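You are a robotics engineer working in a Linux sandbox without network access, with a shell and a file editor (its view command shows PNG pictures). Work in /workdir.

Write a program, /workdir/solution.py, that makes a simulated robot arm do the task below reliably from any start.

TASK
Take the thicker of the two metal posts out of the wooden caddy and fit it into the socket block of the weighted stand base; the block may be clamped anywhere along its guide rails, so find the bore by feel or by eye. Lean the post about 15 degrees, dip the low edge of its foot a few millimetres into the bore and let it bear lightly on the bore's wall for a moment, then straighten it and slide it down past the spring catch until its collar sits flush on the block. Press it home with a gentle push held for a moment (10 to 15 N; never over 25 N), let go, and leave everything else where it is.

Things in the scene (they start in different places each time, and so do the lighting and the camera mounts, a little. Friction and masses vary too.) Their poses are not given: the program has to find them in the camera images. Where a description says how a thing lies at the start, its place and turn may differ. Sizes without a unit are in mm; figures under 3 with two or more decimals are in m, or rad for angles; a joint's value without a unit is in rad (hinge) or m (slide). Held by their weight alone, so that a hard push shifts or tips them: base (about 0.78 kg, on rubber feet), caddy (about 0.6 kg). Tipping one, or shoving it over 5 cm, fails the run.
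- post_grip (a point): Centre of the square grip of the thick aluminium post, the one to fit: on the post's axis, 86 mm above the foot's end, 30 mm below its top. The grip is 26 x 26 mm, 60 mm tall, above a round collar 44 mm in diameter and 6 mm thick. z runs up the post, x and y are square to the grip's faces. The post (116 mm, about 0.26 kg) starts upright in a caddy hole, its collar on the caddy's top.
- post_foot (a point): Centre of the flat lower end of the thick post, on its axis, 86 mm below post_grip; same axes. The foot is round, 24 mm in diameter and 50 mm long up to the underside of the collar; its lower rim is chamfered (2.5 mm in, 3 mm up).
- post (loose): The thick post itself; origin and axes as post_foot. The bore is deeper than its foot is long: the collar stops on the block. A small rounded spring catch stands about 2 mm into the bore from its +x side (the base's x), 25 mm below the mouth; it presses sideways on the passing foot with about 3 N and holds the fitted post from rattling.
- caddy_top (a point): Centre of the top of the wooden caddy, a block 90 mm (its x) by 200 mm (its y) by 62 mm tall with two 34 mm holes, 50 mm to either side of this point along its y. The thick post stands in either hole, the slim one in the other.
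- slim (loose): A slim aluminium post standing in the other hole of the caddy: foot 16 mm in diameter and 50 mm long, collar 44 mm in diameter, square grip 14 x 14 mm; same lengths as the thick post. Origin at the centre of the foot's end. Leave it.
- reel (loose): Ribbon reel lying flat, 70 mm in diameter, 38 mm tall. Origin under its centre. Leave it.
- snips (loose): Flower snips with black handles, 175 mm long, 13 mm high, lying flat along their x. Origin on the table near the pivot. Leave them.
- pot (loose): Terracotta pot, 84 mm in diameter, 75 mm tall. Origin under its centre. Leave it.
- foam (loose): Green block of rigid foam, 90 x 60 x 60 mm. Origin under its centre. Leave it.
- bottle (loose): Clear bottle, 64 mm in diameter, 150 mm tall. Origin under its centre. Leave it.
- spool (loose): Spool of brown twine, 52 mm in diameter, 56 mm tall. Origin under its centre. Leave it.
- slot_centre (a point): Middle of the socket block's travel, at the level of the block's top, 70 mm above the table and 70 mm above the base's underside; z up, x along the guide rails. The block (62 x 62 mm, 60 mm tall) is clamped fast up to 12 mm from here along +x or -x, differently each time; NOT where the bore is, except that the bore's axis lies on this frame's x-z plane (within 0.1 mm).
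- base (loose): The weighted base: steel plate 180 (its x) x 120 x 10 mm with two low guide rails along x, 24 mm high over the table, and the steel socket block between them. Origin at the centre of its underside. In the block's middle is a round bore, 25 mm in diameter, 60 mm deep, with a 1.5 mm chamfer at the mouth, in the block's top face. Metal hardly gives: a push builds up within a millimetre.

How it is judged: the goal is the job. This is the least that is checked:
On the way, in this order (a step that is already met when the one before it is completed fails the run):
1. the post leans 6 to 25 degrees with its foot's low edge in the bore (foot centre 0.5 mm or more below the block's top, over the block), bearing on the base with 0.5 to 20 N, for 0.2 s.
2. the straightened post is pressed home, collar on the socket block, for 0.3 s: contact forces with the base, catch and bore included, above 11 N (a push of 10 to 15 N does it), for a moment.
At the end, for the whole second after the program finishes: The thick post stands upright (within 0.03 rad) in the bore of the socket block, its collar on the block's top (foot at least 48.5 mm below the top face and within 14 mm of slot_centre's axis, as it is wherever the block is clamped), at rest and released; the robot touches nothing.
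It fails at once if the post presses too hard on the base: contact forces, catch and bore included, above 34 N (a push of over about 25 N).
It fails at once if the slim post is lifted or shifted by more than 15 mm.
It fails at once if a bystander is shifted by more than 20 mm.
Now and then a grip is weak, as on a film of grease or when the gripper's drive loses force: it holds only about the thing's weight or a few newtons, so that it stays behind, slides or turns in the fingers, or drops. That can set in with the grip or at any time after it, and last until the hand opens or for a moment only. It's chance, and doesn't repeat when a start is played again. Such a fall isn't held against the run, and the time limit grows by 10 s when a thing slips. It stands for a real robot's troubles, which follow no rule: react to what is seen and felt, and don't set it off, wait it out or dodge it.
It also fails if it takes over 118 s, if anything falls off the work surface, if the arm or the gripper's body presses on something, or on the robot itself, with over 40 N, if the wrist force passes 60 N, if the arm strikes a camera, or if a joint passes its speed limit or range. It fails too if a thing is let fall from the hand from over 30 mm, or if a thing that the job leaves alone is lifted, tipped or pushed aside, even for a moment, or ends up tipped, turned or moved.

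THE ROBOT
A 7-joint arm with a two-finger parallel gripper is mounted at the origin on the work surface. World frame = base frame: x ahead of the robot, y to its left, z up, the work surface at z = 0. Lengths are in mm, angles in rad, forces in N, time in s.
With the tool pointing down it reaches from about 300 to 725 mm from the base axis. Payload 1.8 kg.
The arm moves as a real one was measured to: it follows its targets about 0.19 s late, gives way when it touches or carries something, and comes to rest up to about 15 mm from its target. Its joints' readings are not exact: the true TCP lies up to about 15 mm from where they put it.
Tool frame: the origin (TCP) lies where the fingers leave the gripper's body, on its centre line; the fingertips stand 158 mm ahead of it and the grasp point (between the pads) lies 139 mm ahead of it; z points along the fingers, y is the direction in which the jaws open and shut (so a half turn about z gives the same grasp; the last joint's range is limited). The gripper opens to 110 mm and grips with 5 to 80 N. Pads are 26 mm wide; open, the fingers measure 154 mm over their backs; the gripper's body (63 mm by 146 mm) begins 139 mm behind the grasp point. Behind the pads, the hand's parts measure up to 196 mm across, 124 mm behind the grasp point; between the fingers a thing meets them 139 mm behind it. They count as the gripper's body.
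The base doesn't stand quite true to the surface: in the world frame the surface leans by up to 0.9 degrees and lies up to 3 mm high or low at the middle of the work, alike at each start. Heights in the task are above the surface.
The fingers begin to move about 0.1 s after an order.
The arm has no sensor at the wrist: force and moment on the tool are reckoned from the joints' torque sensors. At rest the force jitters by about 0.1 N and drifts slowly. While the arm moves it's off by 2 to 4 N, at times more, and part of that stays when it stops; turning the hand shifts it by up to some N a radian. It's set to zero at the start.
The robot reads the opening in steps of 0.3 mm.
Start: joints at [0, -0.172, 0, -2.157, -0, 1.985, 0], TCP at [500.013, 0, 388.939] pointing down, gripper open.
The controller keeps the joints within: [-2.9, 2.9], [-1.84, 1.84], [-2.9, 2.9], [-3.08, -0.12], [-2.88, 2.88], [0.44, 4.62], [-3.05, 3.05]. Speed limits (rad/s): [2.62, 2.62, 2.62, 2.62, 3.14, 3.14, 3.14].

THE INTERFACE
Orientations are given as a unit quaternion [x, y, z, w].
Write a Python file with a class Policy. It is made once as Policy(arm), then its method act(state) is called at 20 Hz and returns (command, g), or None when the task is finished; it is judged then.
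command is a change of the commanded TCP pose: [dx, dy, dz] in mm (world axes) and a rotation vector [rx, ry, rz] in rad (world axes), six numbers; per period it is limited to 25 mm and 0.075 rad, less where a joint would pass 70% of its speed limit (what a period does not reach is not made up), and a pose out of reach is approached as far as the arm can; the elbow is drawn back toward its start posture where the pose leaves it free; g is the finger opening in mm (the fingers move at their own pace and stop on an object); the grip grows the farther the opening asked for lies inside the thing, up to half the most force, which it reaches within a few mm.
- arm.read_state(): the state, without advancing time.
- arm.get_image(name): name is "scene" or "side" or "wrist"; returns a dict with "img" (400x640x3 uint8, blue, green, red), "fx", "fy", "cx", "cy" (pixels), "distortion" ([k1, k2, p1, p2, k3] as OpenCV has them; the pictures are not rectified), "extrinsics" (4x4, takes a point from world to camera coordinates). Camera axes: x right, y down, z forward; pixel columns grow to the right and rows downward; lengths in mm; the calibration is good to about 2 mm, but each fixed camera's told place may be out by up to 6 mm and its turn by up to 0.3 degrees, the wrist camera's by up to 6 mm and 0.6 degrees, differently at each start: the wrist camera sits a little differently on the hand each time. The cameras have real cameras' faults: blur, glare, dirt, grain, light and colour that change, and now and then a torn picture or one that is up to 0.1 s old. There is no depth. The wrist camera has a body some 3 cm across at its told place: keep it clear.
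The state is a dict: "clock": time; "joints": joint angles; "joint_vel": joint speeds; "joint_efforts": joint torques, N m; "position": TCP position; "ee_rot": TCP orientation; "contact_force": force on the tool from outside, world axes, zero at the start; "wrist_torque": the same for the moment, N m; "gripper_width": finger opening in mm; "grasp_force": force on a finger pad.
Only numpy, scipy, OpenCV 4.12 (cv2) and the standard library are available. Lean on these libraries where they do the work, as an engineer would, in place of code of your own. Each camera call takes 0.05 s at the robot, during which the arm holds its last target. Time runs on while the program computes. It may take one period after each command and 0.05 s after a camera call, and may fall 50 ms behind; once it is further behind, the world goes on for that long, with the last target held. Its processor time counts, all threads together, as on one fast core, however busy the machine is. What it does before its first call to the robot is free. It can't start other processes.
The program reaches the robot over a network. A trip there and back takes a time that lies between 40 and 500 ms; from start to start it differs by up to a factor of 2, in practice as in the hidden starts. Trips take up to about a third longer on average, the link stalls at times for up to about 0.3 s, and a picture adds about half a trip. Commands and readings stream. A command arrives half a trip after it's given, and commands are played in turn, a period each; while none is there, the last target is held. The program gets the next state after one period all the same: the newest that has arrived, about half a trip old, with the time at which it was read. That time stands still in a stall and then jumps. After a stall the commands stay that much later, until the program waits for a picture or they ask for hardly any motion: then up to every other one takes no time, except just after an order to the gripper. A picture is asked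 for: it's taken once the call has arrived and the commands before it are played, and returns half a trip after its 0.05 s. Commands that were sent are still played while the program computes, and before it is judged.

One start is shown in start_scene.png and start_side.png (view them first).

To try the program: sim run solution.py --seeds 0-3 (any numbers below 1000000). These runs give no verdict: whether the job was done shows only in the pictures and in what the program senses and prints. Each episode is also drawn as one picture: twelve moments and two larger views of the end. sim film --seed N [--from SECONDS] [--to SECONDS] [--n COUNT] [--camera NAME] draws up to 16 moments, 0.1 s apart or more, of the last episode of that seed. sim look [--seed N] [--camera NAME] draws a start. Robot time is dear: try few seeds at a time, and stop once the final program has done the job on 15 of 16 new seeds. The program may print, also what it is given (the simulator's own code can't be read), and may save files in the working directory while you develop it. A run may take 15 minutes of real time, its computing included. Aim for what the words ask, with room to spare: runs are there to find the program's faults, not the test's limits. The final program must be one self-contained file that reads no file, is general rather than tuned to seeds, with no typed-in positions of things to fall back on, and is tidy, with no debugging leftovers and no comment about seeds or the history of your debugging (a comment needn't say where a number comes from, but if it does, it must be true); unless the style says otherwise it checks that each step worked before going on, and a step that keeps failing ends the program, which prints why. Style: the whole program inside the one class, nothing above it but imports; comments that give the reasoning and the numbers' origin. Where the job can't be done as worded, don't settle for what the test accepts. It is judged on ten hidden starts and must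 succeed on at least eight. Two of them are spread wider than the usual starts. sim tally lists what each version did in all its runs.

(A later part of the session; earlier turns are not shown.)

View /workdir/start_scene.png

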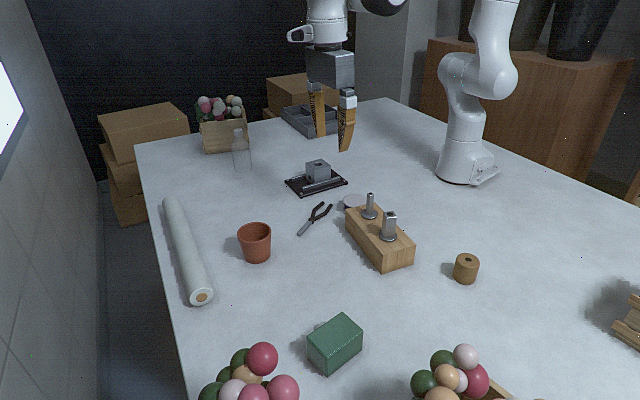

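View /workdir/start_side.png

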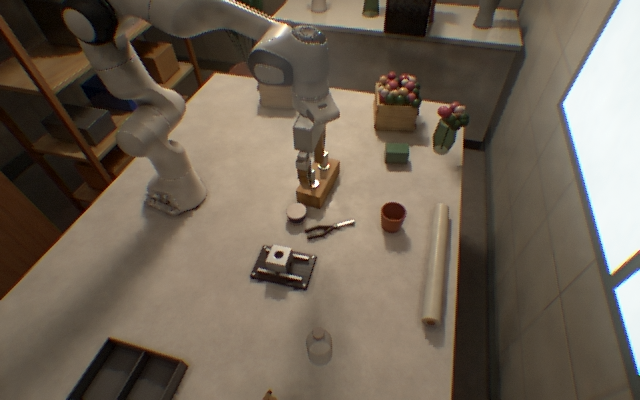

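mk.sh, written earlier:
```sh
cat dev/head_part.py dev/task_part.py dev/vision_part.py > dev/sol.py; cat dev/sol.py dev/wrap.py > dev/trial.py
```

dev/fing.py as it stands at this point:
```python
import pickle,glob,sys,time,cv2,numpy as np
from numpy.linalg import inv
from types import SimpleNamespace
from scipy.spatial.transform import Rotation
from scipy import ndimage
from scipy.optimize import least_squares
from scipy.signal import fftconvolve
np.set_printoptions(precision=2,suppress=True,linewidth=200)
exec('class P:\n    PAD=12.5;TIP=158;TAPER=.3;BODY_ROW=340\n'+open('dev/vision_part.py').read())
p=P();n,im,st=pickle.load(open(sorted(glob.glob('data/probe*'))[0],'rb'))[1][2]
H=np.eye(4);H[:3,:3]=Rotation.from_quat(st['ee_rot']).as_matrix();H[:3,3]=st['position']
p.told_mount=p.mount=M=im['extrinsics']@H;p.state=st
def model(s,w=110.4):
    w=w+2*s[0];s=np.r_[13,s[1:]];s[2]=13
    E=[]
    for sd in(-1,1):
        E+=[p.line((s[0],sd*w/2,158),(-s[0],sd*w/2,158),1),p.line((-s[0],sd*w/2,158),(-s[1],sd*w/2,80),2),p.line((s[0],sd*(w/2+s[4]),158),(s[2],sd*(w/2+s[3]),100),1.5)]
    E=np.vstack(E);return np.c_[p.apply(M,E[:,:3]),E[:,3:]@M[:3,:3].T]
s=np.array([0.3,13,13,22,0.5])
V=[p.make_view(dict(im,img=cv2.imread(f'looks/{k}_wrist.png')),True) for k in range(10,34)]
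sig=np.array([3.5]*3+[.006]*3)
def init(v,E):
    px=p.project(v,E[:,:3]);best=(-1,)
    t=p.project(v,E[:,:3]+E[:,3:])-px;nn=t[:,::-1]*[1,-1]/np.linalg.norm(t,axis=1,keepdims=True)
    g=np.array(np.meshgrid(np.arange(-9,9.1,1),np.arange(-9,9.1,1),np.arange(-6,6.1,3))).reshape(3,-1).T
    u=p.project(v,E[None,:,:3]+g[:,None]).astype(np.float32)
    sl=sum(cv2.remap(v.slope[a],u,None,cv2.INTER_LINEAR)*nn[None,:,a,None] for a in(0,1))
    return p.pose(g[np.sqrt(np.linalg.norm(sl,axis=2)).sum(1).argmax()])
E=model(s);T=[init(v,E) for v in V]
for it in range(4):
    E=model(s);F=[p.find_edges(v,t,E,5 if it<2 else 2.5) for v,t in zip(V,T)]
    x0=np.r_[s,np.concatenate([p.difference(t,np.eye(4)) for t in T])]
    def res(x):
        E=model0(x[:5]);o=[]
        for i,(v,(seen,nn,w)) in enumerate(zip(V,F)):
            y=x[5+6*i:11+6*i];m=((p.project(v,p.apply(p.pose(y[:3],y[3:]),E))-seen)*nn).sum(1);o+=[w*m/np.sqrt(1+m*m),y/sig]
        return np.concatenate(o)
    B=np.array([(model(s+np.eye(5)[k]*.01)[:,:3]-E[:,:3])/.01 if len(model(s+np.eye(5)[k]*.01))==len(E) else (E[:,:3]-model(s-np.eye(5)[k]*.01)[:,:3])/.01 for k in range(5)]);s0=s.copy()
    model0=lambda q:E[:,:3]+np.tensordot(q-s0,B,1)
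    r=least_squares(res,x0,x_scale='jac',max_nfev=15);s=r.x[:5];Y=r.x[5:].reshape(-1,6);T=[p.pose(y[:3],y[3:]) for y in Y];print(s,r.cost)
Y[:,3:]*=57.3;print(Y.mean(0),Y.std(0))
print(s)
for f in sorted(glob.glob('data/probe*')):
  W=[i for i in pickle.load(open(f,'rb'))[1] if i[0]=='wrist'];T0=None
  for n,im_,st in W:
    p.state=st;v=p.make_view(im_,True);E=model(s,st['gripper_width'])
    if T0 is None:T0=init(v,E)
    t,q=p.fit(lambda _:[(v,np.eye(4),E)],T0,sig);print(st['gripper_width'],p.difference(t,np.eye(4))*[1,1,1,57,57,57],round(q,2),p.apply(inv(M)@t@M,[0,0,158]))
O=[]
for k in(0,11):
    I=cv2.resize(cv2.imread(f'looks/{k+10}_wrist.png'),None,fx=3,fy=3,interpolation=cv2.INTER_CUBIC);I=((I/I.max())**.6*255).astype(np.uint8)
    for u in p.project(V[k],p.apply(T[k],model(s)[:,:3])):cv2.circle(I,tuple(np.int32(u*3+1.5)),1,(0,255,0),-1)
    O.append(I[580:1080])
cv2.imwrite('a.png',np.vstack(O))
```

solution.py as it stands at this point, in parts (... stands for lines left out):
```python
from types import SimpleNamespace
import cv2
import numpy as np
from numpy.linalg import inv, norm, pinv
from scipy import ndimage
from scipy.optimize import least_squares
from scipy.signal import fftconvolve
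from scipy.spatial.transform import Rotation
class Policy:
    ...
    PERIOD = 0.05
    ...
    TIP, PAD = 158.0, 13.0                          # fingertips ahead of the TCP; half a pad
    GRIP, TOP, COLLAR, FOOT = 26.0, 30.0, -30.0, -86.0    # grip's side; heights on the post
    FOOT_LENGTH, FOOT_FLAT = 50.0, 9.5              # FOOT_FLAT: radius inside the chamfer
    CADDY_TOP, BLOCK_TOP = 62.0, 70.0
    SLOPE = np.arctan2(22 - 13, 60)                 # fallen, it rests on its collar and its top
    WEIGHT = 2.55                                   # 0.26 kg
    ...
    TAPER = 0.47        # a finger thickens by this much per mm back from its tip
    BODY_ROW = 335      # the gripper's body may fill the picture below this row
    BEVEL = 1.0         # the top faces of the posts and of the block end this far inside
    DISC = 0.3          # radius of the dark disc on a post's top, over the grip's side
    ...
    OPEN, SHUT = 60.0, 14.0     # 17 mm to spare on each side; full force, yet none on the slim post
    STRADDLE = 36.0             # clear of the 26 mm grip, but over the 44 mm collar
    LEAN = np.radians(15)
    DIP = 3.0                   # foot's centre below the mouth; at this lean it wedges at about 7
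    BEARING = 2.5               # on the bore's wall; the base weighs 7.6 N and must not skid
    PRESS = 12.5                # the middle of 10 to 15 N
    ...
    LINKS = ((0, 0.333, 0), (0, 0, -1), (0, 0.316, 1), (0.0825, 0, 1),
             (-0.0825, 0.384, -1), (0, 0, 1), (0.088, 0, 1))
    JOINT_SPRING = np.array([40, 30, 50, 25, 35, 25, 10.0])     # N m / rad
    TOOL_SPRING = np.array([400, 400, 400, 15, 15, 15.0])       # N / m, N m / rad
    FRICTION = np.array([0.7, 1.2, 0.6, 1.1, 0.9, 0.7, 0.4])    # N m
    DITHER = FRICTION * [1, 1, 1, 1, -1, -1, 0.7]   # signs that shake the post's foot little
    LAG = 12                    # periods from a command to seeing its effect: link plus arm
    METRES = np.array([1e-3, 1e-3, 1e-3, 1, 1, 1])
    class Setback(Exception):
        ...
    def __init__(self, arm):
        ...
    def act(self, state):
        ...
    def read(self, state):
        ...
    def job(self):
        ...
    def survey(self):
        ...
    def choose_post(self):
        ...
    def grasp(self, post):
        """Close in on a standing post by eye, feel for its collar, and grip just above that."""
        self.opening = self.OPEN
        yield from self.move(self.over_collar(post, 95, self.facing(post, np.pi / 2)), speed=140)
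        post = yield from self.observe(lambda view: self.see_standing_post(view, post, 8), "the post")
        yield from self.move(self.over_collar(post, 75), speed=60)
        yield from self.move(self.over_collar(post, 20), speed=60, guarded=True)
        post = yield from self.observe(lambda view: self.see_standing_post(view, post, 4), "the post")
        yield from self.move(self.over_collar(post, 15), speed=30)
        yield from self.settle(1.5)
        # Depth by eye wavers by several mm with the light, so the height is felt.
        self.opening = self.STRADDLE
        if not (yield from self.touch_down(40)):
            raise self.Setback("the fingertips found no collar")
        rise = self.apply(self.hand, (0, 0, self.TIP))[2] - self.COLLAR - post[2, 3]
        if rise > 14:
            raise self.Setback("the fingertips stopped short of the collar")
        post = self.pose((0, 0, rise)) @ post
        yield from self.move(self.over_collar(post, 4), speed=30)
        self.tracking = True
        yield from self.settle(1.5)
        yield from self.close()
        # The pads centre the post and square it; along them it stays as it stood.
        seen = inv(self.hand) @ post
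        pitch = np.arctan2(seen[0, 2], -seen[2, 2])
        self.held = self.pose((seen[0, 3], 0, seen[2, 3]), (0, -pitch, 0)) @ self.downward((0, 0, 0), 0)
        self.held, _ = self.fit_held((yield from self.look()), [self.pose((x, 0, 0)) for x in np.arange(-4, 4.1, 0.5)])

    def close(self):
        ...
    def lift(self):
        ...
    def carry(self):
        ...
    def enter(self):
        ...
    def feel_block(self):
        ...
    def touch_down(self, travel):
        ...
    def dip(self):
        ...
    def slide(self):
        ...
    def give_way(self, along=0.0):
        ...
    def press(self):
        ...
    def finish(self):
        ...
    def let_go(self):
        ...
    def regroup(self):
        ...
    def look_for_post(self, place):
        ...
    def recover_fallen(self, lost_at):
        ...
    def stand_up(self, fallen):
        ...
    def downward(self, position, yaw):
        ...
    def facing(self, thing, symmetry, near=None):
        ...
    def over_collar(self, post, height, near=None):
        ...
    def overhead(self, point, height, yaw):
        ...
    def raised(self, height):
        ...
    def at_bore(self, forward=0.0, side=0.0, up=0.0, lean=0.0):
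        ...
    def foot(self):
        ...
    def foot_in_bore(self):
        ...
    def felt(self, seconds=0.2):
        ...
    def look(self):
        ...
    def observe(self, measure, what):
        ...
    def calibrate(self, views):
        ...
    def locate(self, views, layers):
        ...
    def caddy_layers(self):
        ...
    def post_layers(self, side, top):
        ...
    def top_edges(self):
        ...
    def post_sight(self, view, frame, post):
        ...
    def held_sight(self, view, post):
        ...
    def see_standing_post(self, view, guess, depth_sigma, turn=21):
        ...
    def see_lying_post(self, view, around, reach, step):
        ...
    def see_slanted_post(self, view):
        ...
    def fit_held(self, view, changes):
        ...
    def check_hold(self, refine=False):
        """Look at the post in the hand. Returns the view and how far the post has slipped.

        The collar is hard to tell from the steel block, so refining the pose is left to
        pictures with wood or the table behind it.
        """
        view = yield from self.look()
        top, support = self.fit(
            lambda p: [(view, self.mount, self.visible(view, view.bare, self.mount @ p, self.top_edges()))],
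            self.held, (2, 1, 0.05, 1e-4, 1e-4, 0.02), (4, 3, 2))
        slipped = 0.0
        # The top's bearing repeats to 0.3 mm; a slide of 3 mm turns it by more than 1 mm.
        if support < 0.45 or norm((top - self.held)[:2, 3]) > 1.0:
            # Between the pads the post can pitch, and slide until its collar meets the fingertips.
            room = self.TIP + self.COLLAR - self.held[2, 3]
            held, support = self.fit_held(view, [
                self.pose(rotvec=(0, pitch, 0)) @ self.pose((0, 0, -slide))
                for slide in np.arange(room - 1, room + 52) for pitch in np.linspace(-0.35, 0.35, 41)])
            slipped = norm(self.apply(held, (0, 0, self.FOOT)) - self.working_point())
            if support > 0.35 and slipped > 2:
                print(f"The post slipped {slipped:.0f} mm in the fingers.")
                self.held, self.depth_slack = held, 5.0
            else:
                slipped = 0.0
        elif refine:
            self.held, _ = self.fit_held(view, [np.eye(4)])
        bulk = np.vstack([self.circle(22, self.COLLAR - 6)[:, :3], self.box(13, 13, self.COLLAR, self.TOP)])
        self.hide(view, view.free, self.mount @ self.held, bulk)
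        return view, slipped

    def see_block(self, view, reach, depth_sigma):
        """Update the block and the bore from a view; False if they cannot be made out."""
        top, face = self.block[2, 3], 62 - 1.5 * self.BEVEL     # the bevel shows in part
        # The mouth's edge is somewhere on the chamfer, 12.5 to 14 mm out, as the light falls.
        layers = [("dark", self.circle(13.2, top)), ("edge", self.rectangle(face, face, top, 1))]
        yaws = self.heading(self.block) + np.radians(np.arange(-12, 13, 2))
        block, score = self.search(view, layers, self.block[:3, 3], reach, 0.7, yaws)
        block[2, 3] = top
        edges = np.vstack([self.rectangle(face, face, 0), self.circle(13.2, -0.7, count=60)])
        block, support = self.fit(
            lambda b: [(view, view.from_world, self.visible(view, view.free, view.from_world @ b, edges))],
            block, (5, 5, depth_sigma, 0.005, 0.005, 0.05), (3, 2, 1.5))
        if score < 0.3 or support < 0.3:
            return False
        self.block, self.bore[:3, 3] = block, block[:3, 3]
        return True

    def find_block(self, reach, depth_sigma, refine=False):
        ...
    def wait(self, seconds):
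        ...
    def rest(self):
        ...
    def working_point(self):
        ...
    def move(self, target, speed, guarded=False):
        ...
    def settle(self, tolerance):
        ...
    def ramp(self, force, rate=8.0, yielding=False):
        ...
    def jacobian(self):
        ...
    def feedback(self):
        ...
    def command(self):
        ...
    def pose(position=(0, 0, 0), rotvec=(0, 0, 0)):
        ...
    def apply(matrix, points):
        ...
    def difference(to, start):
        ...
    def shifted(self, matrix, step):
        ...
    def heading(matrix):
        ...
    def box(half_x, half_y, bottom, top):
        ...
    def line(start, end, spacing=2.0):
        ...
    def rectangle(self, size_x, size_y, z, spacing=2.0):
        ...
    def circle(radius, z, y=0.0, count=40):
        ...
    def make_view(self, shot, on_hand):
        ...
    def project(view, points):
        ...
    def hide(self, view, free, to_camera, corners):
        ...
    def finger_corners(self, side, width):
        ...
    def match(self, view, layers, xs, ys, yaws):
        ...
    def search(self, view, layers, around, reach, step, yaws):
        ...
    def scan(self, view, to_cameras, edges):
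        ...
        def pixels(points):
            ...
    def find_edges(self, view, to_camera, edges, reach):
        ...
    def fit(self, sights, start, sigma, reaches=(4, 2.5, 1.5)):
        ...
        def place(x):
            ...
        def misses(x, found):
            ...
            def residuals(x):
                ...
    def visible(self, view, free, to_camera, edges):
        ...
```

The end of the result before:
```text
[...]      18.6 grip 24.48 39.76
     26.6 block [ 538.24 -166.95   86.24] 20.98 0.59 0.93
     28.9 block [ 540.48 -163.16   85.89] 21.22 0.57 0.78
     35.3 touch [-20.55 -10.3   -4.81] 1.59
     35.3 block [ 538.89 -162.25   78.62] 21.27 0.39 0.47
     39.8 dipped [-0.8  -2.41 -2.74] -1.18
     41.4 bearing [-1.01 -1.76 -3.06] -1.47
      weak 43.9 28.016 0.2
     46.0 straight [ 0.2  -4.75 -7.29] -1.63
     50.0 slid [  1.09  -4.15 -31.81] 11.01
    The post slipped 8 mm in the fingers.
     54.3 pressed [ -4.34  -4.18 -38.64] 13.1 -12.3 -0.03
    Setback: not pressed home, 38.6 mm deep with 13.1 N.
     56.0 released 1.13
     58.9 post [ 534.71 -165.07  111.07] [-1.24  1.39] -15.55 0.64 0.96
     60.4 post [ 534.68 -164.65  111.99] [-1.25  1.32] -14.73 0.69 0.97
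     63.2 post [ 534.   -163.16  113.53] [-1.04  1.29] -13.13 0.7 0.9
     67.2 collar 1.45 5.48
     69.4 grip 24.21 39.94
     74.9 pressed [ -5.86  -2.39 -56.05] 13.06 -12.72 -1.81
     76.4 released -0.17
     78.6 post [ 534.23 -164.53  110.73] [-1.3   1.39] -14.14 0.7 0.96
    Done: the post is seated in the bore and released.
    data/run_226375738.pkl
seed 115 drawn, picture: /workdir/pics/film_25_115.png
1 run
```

```bash
cd /workdir; python3 - <<'E'
import pickle,numpy as np,cv2
np.set_printoptions(precision=2,suppress=True,linewidth=200)
rows=[]
for f,t0 in (('data/run_226281487.pkl',37),('data/run_226375738.pkl',26)):
    d=pickle.load(open(f,'rb'))
    print('\n'.join(n for n in d['notes'] if ' top' in n or ' held' in n));print()
    ims=[(s['clock'],im['img']) for n,im,s,k in d['imgs'] if s['clock']>t0 and n=='wrist']
    ims=ims[:6] if t0==37 else ims[2:5]+ims[-4:-1]
    r=[]
    for t,i in ims:
        c=cv2.resize(i[110:335,270:370],None,fx=3,fy=3,interpolation=cv2.INTER_CUBIC);c=np.clip(c*(110/c.mean()),0,255).astype(np.uint8);cv2.putText(c,'%.1f'%t,(5,20),0,.6,(0,255,255));r.append(c)
    rows.append(np.hstack(r))
cv2.imwrite('a.png',np.vstack(rows))
for l in d['log']:
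    if 64<l['st']['clock']<76 and round(l['st']['clock']*20)%6==0: print(round(l['st']['clock'],2),np.array(l['st']['position']),l['goal'][:3,3],np.array(l['st']['contact_force']),l['st']['gripper_width'],round(l['st']['grasp_force'],1))
E
```

View /workdir/a.png

```text
 18.1 held prior [  0.07   0.   131.74] [-0.99 -0.  ]
 19.2 held [ -0.4    0.09 131.75] [-1.29  0.16] foot [  1.54  -0.16 217.73] 0.69
 21.0 top [3.22 0.06] 0.36
 21.0 held [ -0.28   0.11 162.  ] [-0.5  0.1] foot [  0.47  -0.04 248.  ] 0.59
 36.9 held prior [ -0.47   0.   131.84] [-0.97 -0.  ]
 38.0 held [ -0.13   0.01 131.83] [-1.2   0.16] foot [  1.67  -0.24 217.82] 0.65
 39.8 top [-0.27  0.39] 0.55
 39.8 held [ -0.04  -0.06 131.83] [-1.49  0.33] foot [  2.2   -0.55 217.8 ] 0.71
 44.9 top [-0.2   0.15] 0.95
 44.9 held [ -0.07   0.04 131.83] [-1.82  0.38] foot [  2.67  -0.53 217.78] 0.83
 47.4 top [-0.62 -0.07] 0.28
 47.4 held [ -0.05   0.07 129.  ] [-0.23  0.29] foot [  0.3   -0.36 215.  ] 0.39
 53.8 top [ 0.61 -0.37] 0.59
 61.3 top [ 0.45 -0.12] 0.82
 73.0 top [ 0.15 -0.03] 0.91

 18.6 held prior [ -0.1   0.  131.4] [-1.48 -0.  ]
 19.6 held [  0.82   0.26 131.38] [-1.66 -0.02] foot [  3.31   0.3  217.34] 0.81
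 21.5 top [-0.05 -0.  ] 0.9
 21.5 held [  0.94   0.28 131.38] [-1.97 -0.06] foot [  3.9    0.37 217.33] 0.79
 26.6 top [-0.03 -0.  ] 0.98
 26.6 held [  0.64   0.31 131.38] [-1.44 -0.08] foot [  2.81   0.43 217.36] 0.74
 28.9 top [ 0.05 -0.02] 0.91
 35.3 top [ 0.02 -0.05] 0.9
 42.5 top [ 0.07 -0.08] 0.87
 54.3 top [-0.27  0.41] 0.3
 54.3 held [ -0.21   0.2  137.99] [0.76 0.01] foot [ -1.36   0.19 223.99] 0.57
 69.4 held prior [ -0.21   0.   132.32] [-1.36 -0.  ]
 70.5 held [  0.06  -0.02 132.32] [-1.34  0.11] foot [  2.07  -0.19 218.29] 0.74
 74.9 top [-0.25 -0.03] 0.69

64.17 [ 533.84 -163.34  257.17] [ 534.   -163.16  256.53] [1.77 0.62 1.11] 60.112 0.0
64.22 [ 533.83 -163.45  257.22] [ 534.   -163.16  256.53] [1.12 0.46 1.13] 60.112 0.0
64.49 [ 534.24 -163.11  257.49] [ 534.   -163.16  254.53] [1.89 0.94 0.11] 60.112 0.0
64.8 [ 534.15 -163.22  256.66] [ 534.   -163.16  251.53] [ 0.68  0.42 -0.08] 37.808 0.0
65.38 [ 533.42 -162.95  251.67] [ 534.   -163.16  245.53] [1.4  0.31 1.23] 35.903999999999996 0.0
65.67 [ 533.08 -162.92  248.91] [ 534.   -163.16  242.53] [0.82 1.17 1.5 ] 35.903999999999996 0.0
65.69 [ 533.11 -162.85  248.75] [ 534.   -163.16  242.03] [0.64 1.12 1.4 ] 35.903999999999996 0.0
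66.01 [ 532.84 -162.69  245.86] [ 534.   -163.16  239.03] [0.82 1.18 1.93] 35.903999999999996 0.0
66.29 [ 532.75 -162.53  243.41] [ 534.   -163.16  236.53] [0.5  1.16 3.49] 35.903999999999996 0.8
66.89 [ 533.21 -162.72  242.98] [ 534.   -163.16  235.03] [-0.9  1.2  5.6] 35.903999999999996 2.2
66.89 [ 533.21 -162.72  242.98] [ 534.   -163.16  235.03] [-0.9  1.2  5.6] 35.903999999999996 2.2
67.19 [ 533.31 -162.82  242.98] [ 534.   -163.16  235.21] [-0.22  1.88  5.41] 35.903999999999996 2.2
67.21 [ 533.28 -162.87  242.94] [ 534.   -163.16  235.72] [-0.17  2.17  5.84] 35.903999999999996 2.3
67.49 [ 533.37 -162.72  242.98] [ 534.   -163.16  241.73] [-0.14  1.17  5.42] 35.903999999999996 2.1
67.79 [ 533.51 -162.78  243.44] [ 534.   -163.16  246.98] [1.45 1.56 2.34] 35.903999999999996 0.7
68.1 [ 533.92 -162.82  245.49] [ 534.   -163.16  246.98] [ 1.55  1.23 -0.12] 35.903999999999996 0.0
68.67 [ 534.23 -163.15  246.72] [ 534.   -163.16  246.98] [ 1.31  1.18 -0.53] 35.903999999999996 0.0
69.02 [ 534.36 -163.47  247.3 ] [ 534.   -163.16  246.98] [ 1.53  2.15 -0.01] 24.208000000000002 39.9
69.29 [ 534.33 -163.4   247.32] [ 534.   -163.16  246.98] [ 1.34  1.05 -0.41] 24.208000000000002 39.9
69.6 [ 534.28 -163.49  247.3 ] [ 534.   -163.16  246.98] [1.56 1.94 0.42] 24.208000000000002 39.9
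69.88 [ 534.3  -163.46  247.46] [ 534.   -163.16  246.98] [ 1.59  1.01 -2.76] 24.208000000000002 39.9
69.92 [ 534.34 -163.45  247.46] [ 534.   -163.16  246.98] [ 1.61  0.87 -2.3 ] 24.208000000000002 39.9
70.52 [ 534.27 -163.51  247.46] [ 534.02 -163.19  247.07] [ 1.48  1.48 -1.96] 24.208000000000002 39.9
70.78 [ 534.27 -163.5   247.45] [ 534.06 -163.25  247.23] [ 1.49  1.39 -1.95] 24.208000000000002 39.9
70.82 [ 534.29 -163.46  247.46] [ 534.07 -163.26  247.25] [ 1.43  1.01 -2.36] 24.208000000000002 39.9
71.09 [ 534.36 -163.44  247.37] [ 534.12 -163.3   247.32] [ 1.08  1.23 -0.6 ] 24.208000000000002 39.9
71.71 [ 534.42 -163.4   247.12] [ 534.22 -163.36  247.24] [1.07 1.02 4.17] 24.208000000000002 39.9
71.97 [ 534.37 -163.41  246.98] [ 534.25 -163.36  247.16] [1.15 2.08 6.89] 24.208000000000002 39.9
72.03 [ 534.39 -163.35  246.97] [ 534.25 -163.36  247.14] [1.13 1.48 6.7 ] 24.208000000000002 39.9
72.29 [ 534.58 -163.3   246.86] [ 534.3  -163.36  247.02] [0.81 1.15 9.13] 24.208000000000002 39.9
72.92 [ 533.3  -162.83  240.73] [ 534.22 -163.28  245.45] [-0.57  0.95 13.27] 24.752 29.4
73.22 [ 533.33 -162.88  240.92] [ 534.02 -163.19  243.34] [-0.05  1.63 12.22] 24.752 28.8
73.52 [ 533.36 -162.74  240.89] [ 533.95 -163.15  242.68] [-0.5   0.59 12.75] 24.752 28.8
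73.82 [ 533.29 -162.8   240.84] [ 533.95 -163.15  242.68] [-0.    1.35 13.52] 24.752 28.8
74.08 [ 533.38 -162.71  240.87] [ 533.95 -163.15  242.68] [-0.28  0.26 12.42] 24.752 28.8
74.12 [ 533.43 -162.75  240.86] [ 533.95 -163.15  242.68] [-0.65  0.79 12.62] 24.752 28.8
74.42 [ 533.3  -162.8   240.85] [ 533.95 -163.15  242.68] [ 0.25  1.39 13.03] 24.752 28.8
75.01 [ 533.34 -162.76  240.86] [ 533.95 -163.15  242.68] [-0.18  0.92 12.83] 24.752 28.8
75.31 [ 533.44 -162.83  240.96] [ 533.95 -163.15  242.68] [-0.01  1.69 10.8 ] 24.752 28.8
75.62 [ 533.59 -162.83  241.83] [ 533.95 -163.15  242.68] [-0.2   0.21  4.74] 24.752 28.5
75.91 [ 533.87 -163.    242.88] [ 533.95 -163.15  242.68] [0.27 1.57 1.15] 31.28 0.9
```

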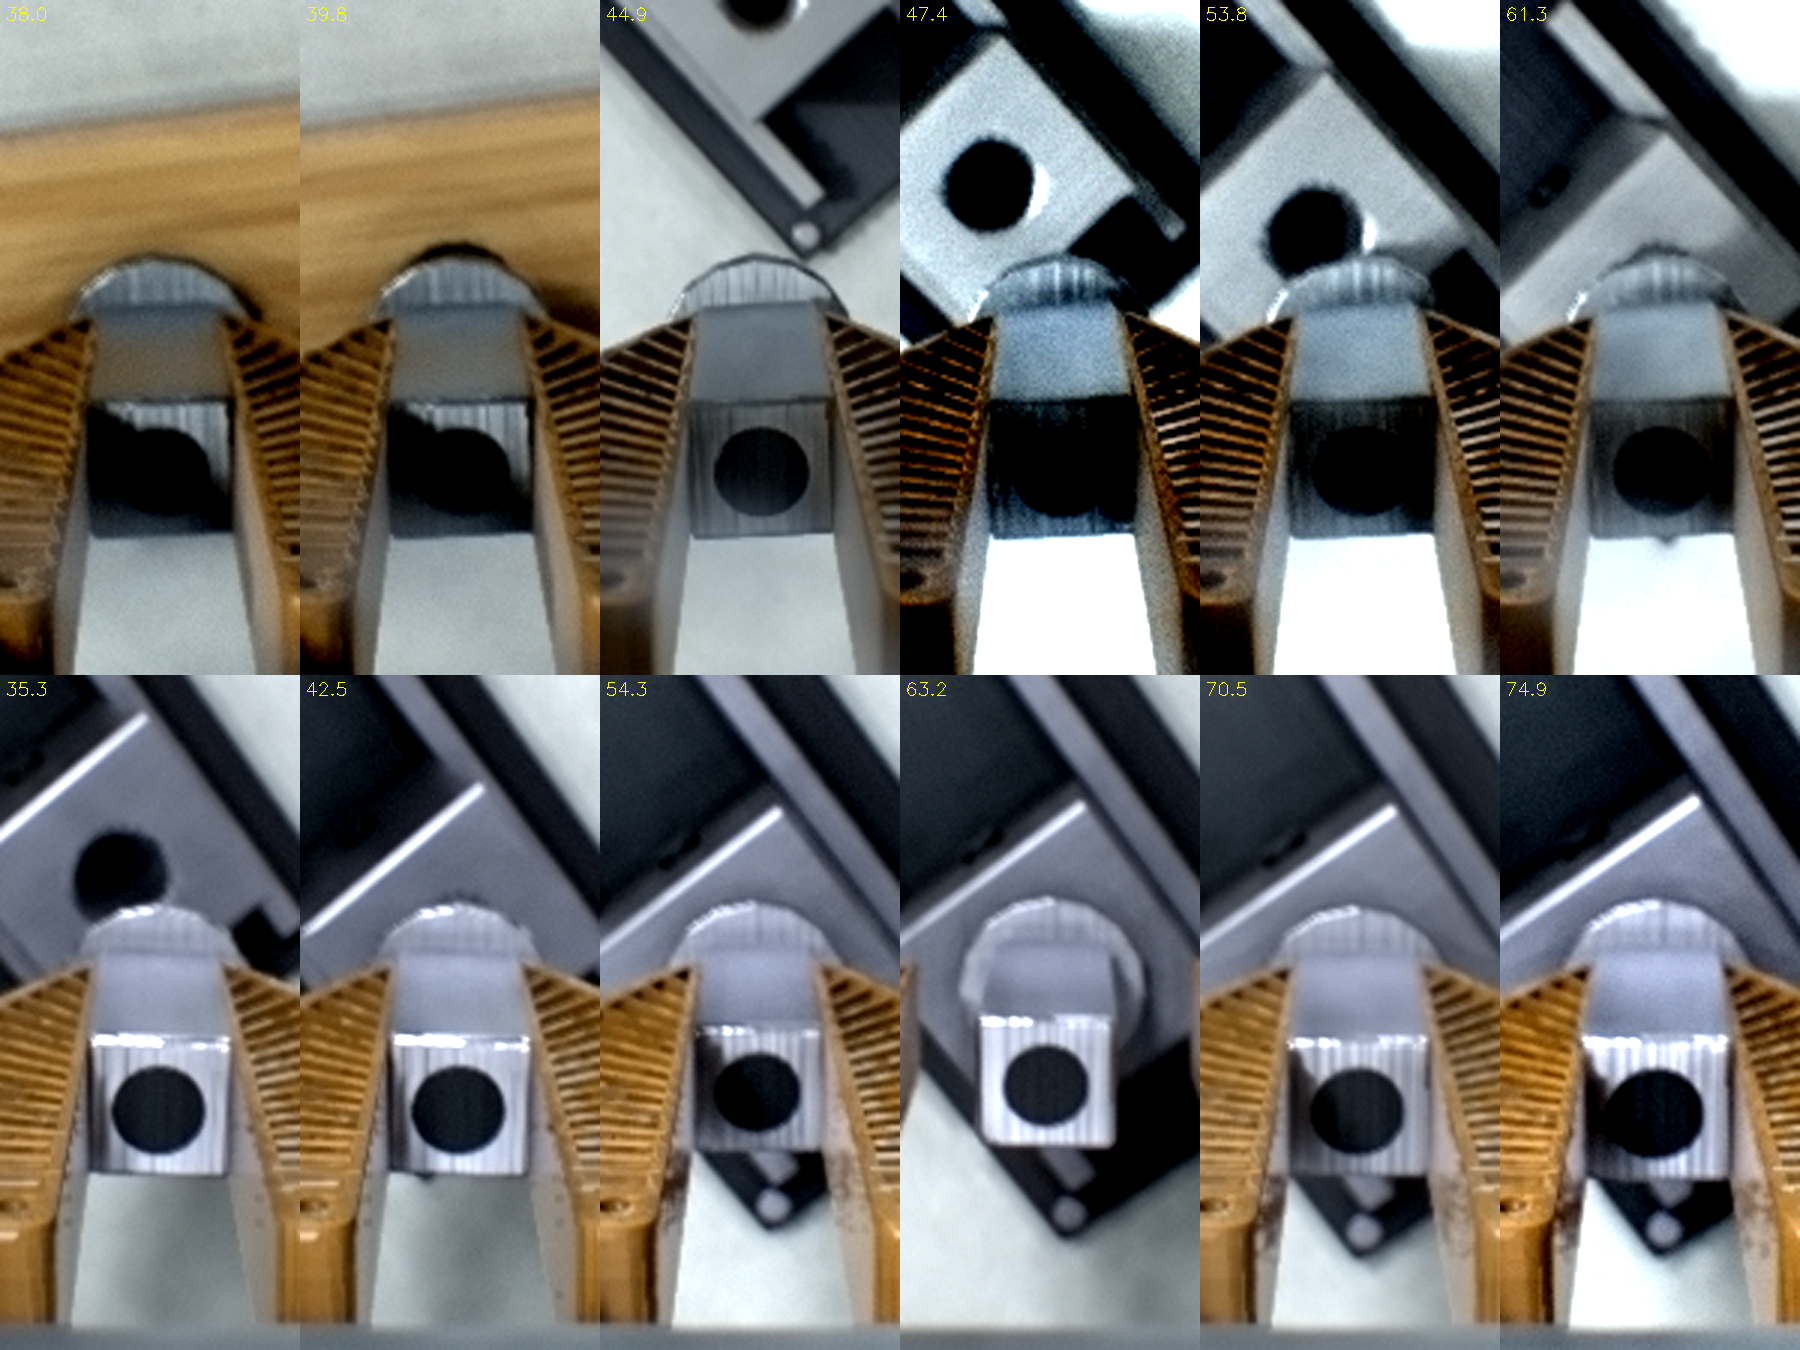

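```bash
cd /workdir; python3 - <<'E'
p='dev/task_part.py';s=open(p).read()
s=s.replace('''            if support > 0.35 and slipped > 2:
''','''            # A dark picture fits no pose well, so the new one must clearly beat the old.
            if slipped > 2 and support > max(0.4, self.fit_held(view, [np.eye(4)])[1] + 0.1):
''')
s=s.replace('''        self.held, _ = self.fit_held((yield from self.look()), [self.pose((x, 0, 0)) for x in np.arange(-4, 4.1, 0.5)])
''','''        shifts = [self.pose((x, 0, 0)) for x in np.arange(-4, 4.1, 0.5)]
        self.held, _ = self.fit_held((yield from self.look()), shifts)
''')
open(p,'w').write(s)
E
sh dev/mk.sh; cat > dev/t13.py <<'E'
import pickle,numpy as np,sys,cv2,time,glob
sys.path.insert(0,'dev')
from sol import *
np.set_printoptions(precision=2,suppress=True,linewidth=200)
for f in sorted(glob.glob('data/run_*.pkl'))[4:]:
  d=pickle.load(open(f,'rb'));P=Policy(None);P.mount=d['mount'];P.told_mount=d['told']
  for n,im,s,k in d['imgs']:
    if n!='wrist' or k<2 or d['log'][k-1]['held'] is None or not any(x.startswith('%5.1f top'%s['clock']) for x in d['notes']): continue
    P.held=d['log'][k-1]['held'];P.state=s;N=[];P.note=lambda *a:N.append(a)
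    def look():
        return P.make_view(im,True);yield
    P.look=look
    try: next(P.check_hold())
    except StopIteration as e:
        if len(N)>1: print(f[-10:],round(s['clock'],1),[round(a[-1],2) for a in N],N[0][1],N[1][1],round(e.value[1],1))
E
python3 dev/t13.py; awk 'length>105{print FILENAME":"FNR": "$0}' solution.py
```

```text
093254.pkl 24.6 [0.63, 0.59, 0.65] [ 1.85 -0.23] [ -1.18  -0.59 135.  ] 0.0
093254.pkl 44.1 [0.33, 0.4] [0.82 0.09] [ -0.62  -0.03 131.99] 0.0
234987.pkl 55.2 [0.9, 0.81, 0.88] [-2.36 -0.35] [ -0.61  -0.46 129.02] 0.0
289343.pkl 31.2 [0.37, 0.59] [ 0.13 -0.23] [  0.06  -0.17 132.  ] 0.0
The post slipped 30 mm in the fingers.
281487.pkl 21.0 [0.36, 0.59, 0.21] [3.22 0.06] [ -0.28   0.11 162.  ] 30.3
281487.pkl 47.4 [0.28, 0.39, 0.4] [-0.62 -0.07] [ -0.05   0.07 129.  ] 0.0
The post slipped 8 mm in the fingers.
375738.pkl 54.3 [0.3, 0.57, 0.44] [-0.27  0.41] [ -0.21   0.2  137.99] 7.8
solution.py:516:         edges = np.c_[self.apply(self.told_mount, edges[:, :3]), edges[:, 3:] @ self.told_mount[:3, :3].T]
solution.py:635:             lambda p: [(view, self.mount, self.visible(view, view.bare, self.mount @ p, self.top_edges()))],
solution.py:654:         bulk = np.vstack([self.circle(22, self.COLLAR - 6)[:, :3], self.box(13, 13, self.COLLAR, self.TOP)])
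solution.py:668:             lambda b: [(view, view.from_world, self.visible(view, view.free, view.from_world @ b, edges))],
solution.py:910:                 top = top @ np.float32({"dark": (0.4, 0.4, 0.4), "wood": (1, 0, -1), "metal": (-1, 0, 1)}[cue])
```

```bash
cd /workdir; python3 - <<'E'
p='dev/task_part.py';s=open(p).read()
s=s.replace('''            # A dark picture fits no pose well, so the new one must clearly beat the old.
            if slipped > 2 and support > max(0.4, self.fit_held(view, [np.eye(4)])[1] + 0.1):
''','''            # True slips fit with a support of 0.55 or more; a too dark picture gives about 0.4.
            if slipped > 2 and support > 0.48:
''')
s=s.replace('''        edges = np.c_[self.apply(self.told_mount, edges[:, :3]), edges[:, 3:] @ self.told_mount[:3, :3].T]
''','''        edges = np.c_[self.apply(self.told_mount, edges[:, :3]),
                      edges[:, 3:] @ self.told_mount[:3, :3].T]
''')
s=s.replace('''        top, support = self.fit(
            lambda p: [(view, self.mount, self.visible(view, view.bare, self.mount @ p, self.top_edges()))],
''','''        edges = self.top_edges()
        top, support = self.fit(
            lambda p: [(view, self.mount, self.visible(view, view.bare, self.mount @ p, edges))],
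''')
s=s.replace('''        bulk = np.vstack([self.circle(22, self.COLLAR - 6)[:, :3], self.box(13, 13, self.COLLAR, self.TOP)])
''','''        bulk = np.vstack([self.circle(22, self.COLLAR - 6)[:, :3],
                          self.box(13, 13, self.COLLAR, self.TOP)])
''')
s=s.replace('''        block, support = self.fit(
            lambda b: [(view, view.from_world, self.visible(view, view.free, view.from_world @ b, edges))],
''','''        frame = view.from_world
        block, support = self.fit(
            lambda b: [(view, frame, self.visible(view, view.free, frame @ b, edges))],
''')
open(p,'w').write(s)
p='dev/vision_part.py';s=open(p).read()
s=s.replace('''                top = top @ np.float32({"dark": (0.4, 0.4, 0.4), "wood": (1, 0, -1), "metal": (-1, 0, 1)}[cue])
''','''                mix = {"dark": (0.4, 0.4, 0.4), "wood": (1, 0, -1), "metal": (-1, 0, 1)}[cue]
                top = top @ np.float32(mix)
''')
open(p,'w').write(s)
E
sh dev/mk.sh; python3 -m pyflakes solution.py; grep -n -i "seed\|dev\b\|note" solution.py; sed -n 1,100p solution.py | tail -45; sim run solution.py --seeds 200-203
```

```text
    class Setback(Exception):
        """A step failed while the post is supported or out of the hand: let go and start over."""

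    def __init__(self, arm):
        self.arm = arm
        self.steps = None
        self.upthrusts = []         # readings of the upward force on the tool
        self.opening = 110.0
        self.trim = np.zeros(6)     # integrated pose error
        self.push = np.zeros(3)     # force to exert with the post's foot
        self.tracking = True        # False in contact, where a pose error must not be fought
        self.still = False          # True pauses the dither
        self.held = None            # the post's pose in the hand
        self.bore = None            # at the mouth; z up, x away from the robot
        self.dipped = False         # the leaning step is done and the foot is in the bore
        self.depth_slack = 0.0      # how well the foot's depth in the bore is known

    def act(self, state):
        self.read(state)
        if self.steps is None:
            self.goal = self.sent = self.hand
            self.goals = [self.goal]
            self.steps = self.job()
        try:
            if self.held is not None and state["gripper_width"] < self.GRIP - 7:
                self.held = None
                self.steps.throw(self.Setback("the post slipped out of the fingers"))
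            else:
                next(self.steps)
        except StopIteration:
            return None
        except RuntimeError as reason:
            print(f"Stopped: {reason}.")
            return None
        return self.command(), self.opening

    def read(self, state):
        self.state = state
        self.hand = self.pose(state["position"], Rotation.from_quat(state["ee_rot"]).as_rotvec())
        self.upthrusts.append(state["contact_force"][2])

    # ------------------------------------------------------------------- the job

    def job(self):
        yield from self.survey()
seed 200: ran (58.05 s, 1.49 s of it while the program computed)
  peaks (forces smoothed over 0.04 s; joint_speed as a share of its limit): {'wrist_N': 13.22, 'joint_speed': 0.19}
  printed:
    Done: the post is seated in the bore and released.
seed 201: ran (59.48 s, 1.37 s of it while the program computed)
  peaks (forces smoothed over 0.04 s; joint_speed as a share of its limit): {'wrist_N': 12.77, 'joint_speed': 0.2}
  printed:
    Done: the post is seated in the bore and released.
seed 202: ran (74.59 s, 1.74 s of it while the program computed)
  peaks (forces smoothed over 0.04 s; joint_speed as a share of its limit): {'wrist_N': 13.06, 'joint_speed': 0.31}
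  printed:
    Setback: a poor grip, 25.3 mm wide with 14 N.
    The post slipped 4 mm in the fingers.
    Done: the post is seated in the bore and released.
seed 203: ran (59.94 s, 1.61 s of it while the program computed)
  peaks (forces smoothed over 0.04 s; joint_speed as a share of its limit): {'wrist_N': 13.98, 'joint_speed': 0.18}
  printed:
    Done: the post is seated in the bore and released.
seed 200 drawn, picture: /workdir/pics/film_29_200.png
seed 201 drawn, picture: /workdir/pics/film_29_201.png
seed 202 drawn, picture: /workdir/pics/film_29_202.png
seed 203 drawn, picture: /workdir/pics/film_29_203.png
4 run
```

View /workdir/pics/film_29_202.png

```bash
cd /workdir; sim film --seed 202 --from 52 --to 62 --n 12 --camera wrist
```

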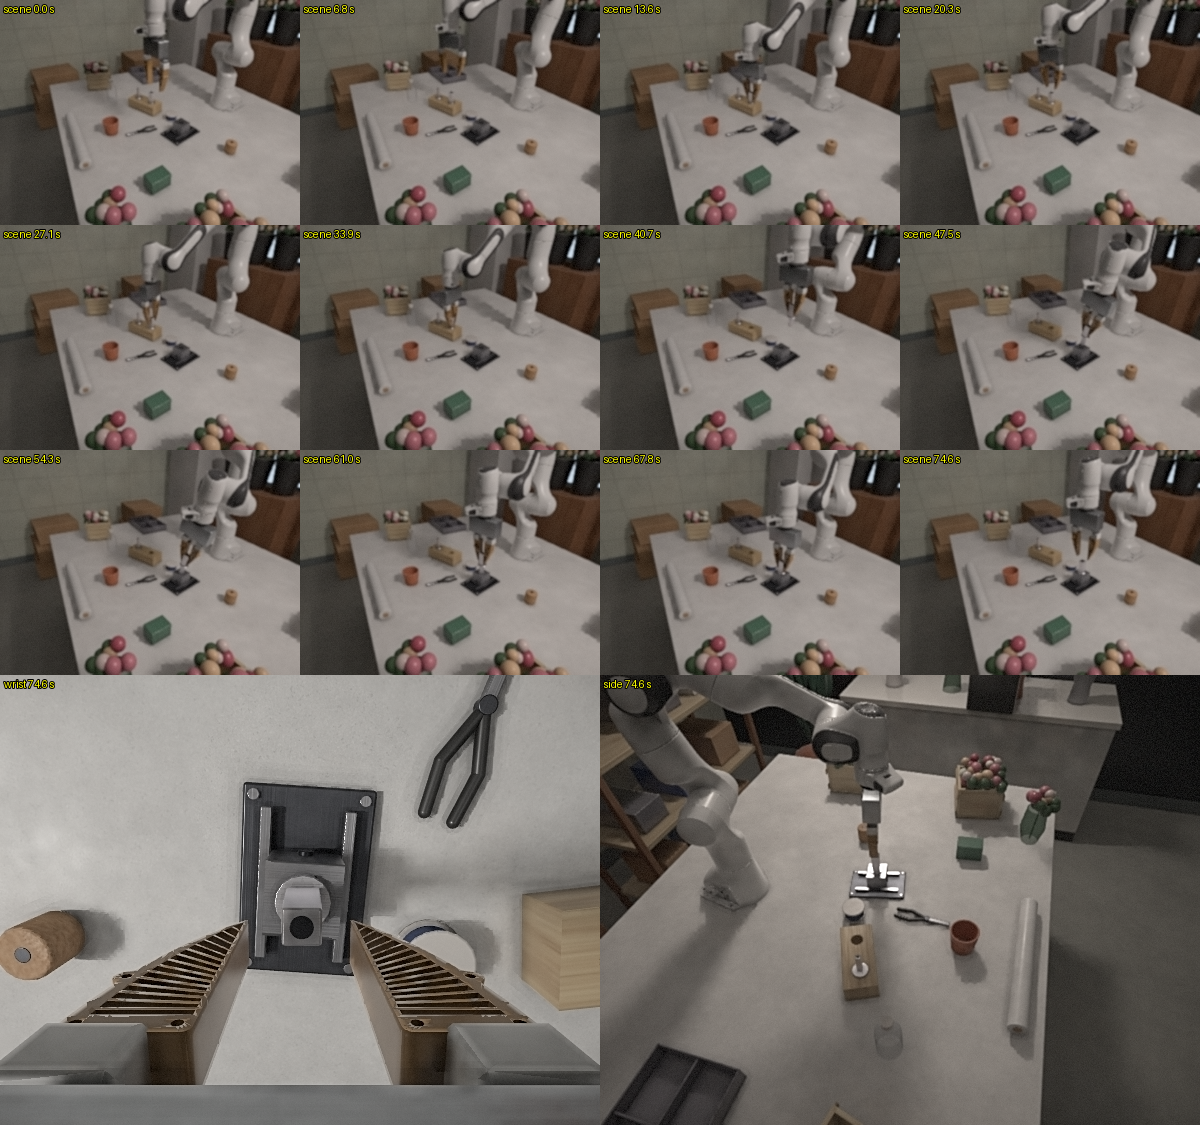

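```text
picture: /workdir/pics/part_7_202.png
```

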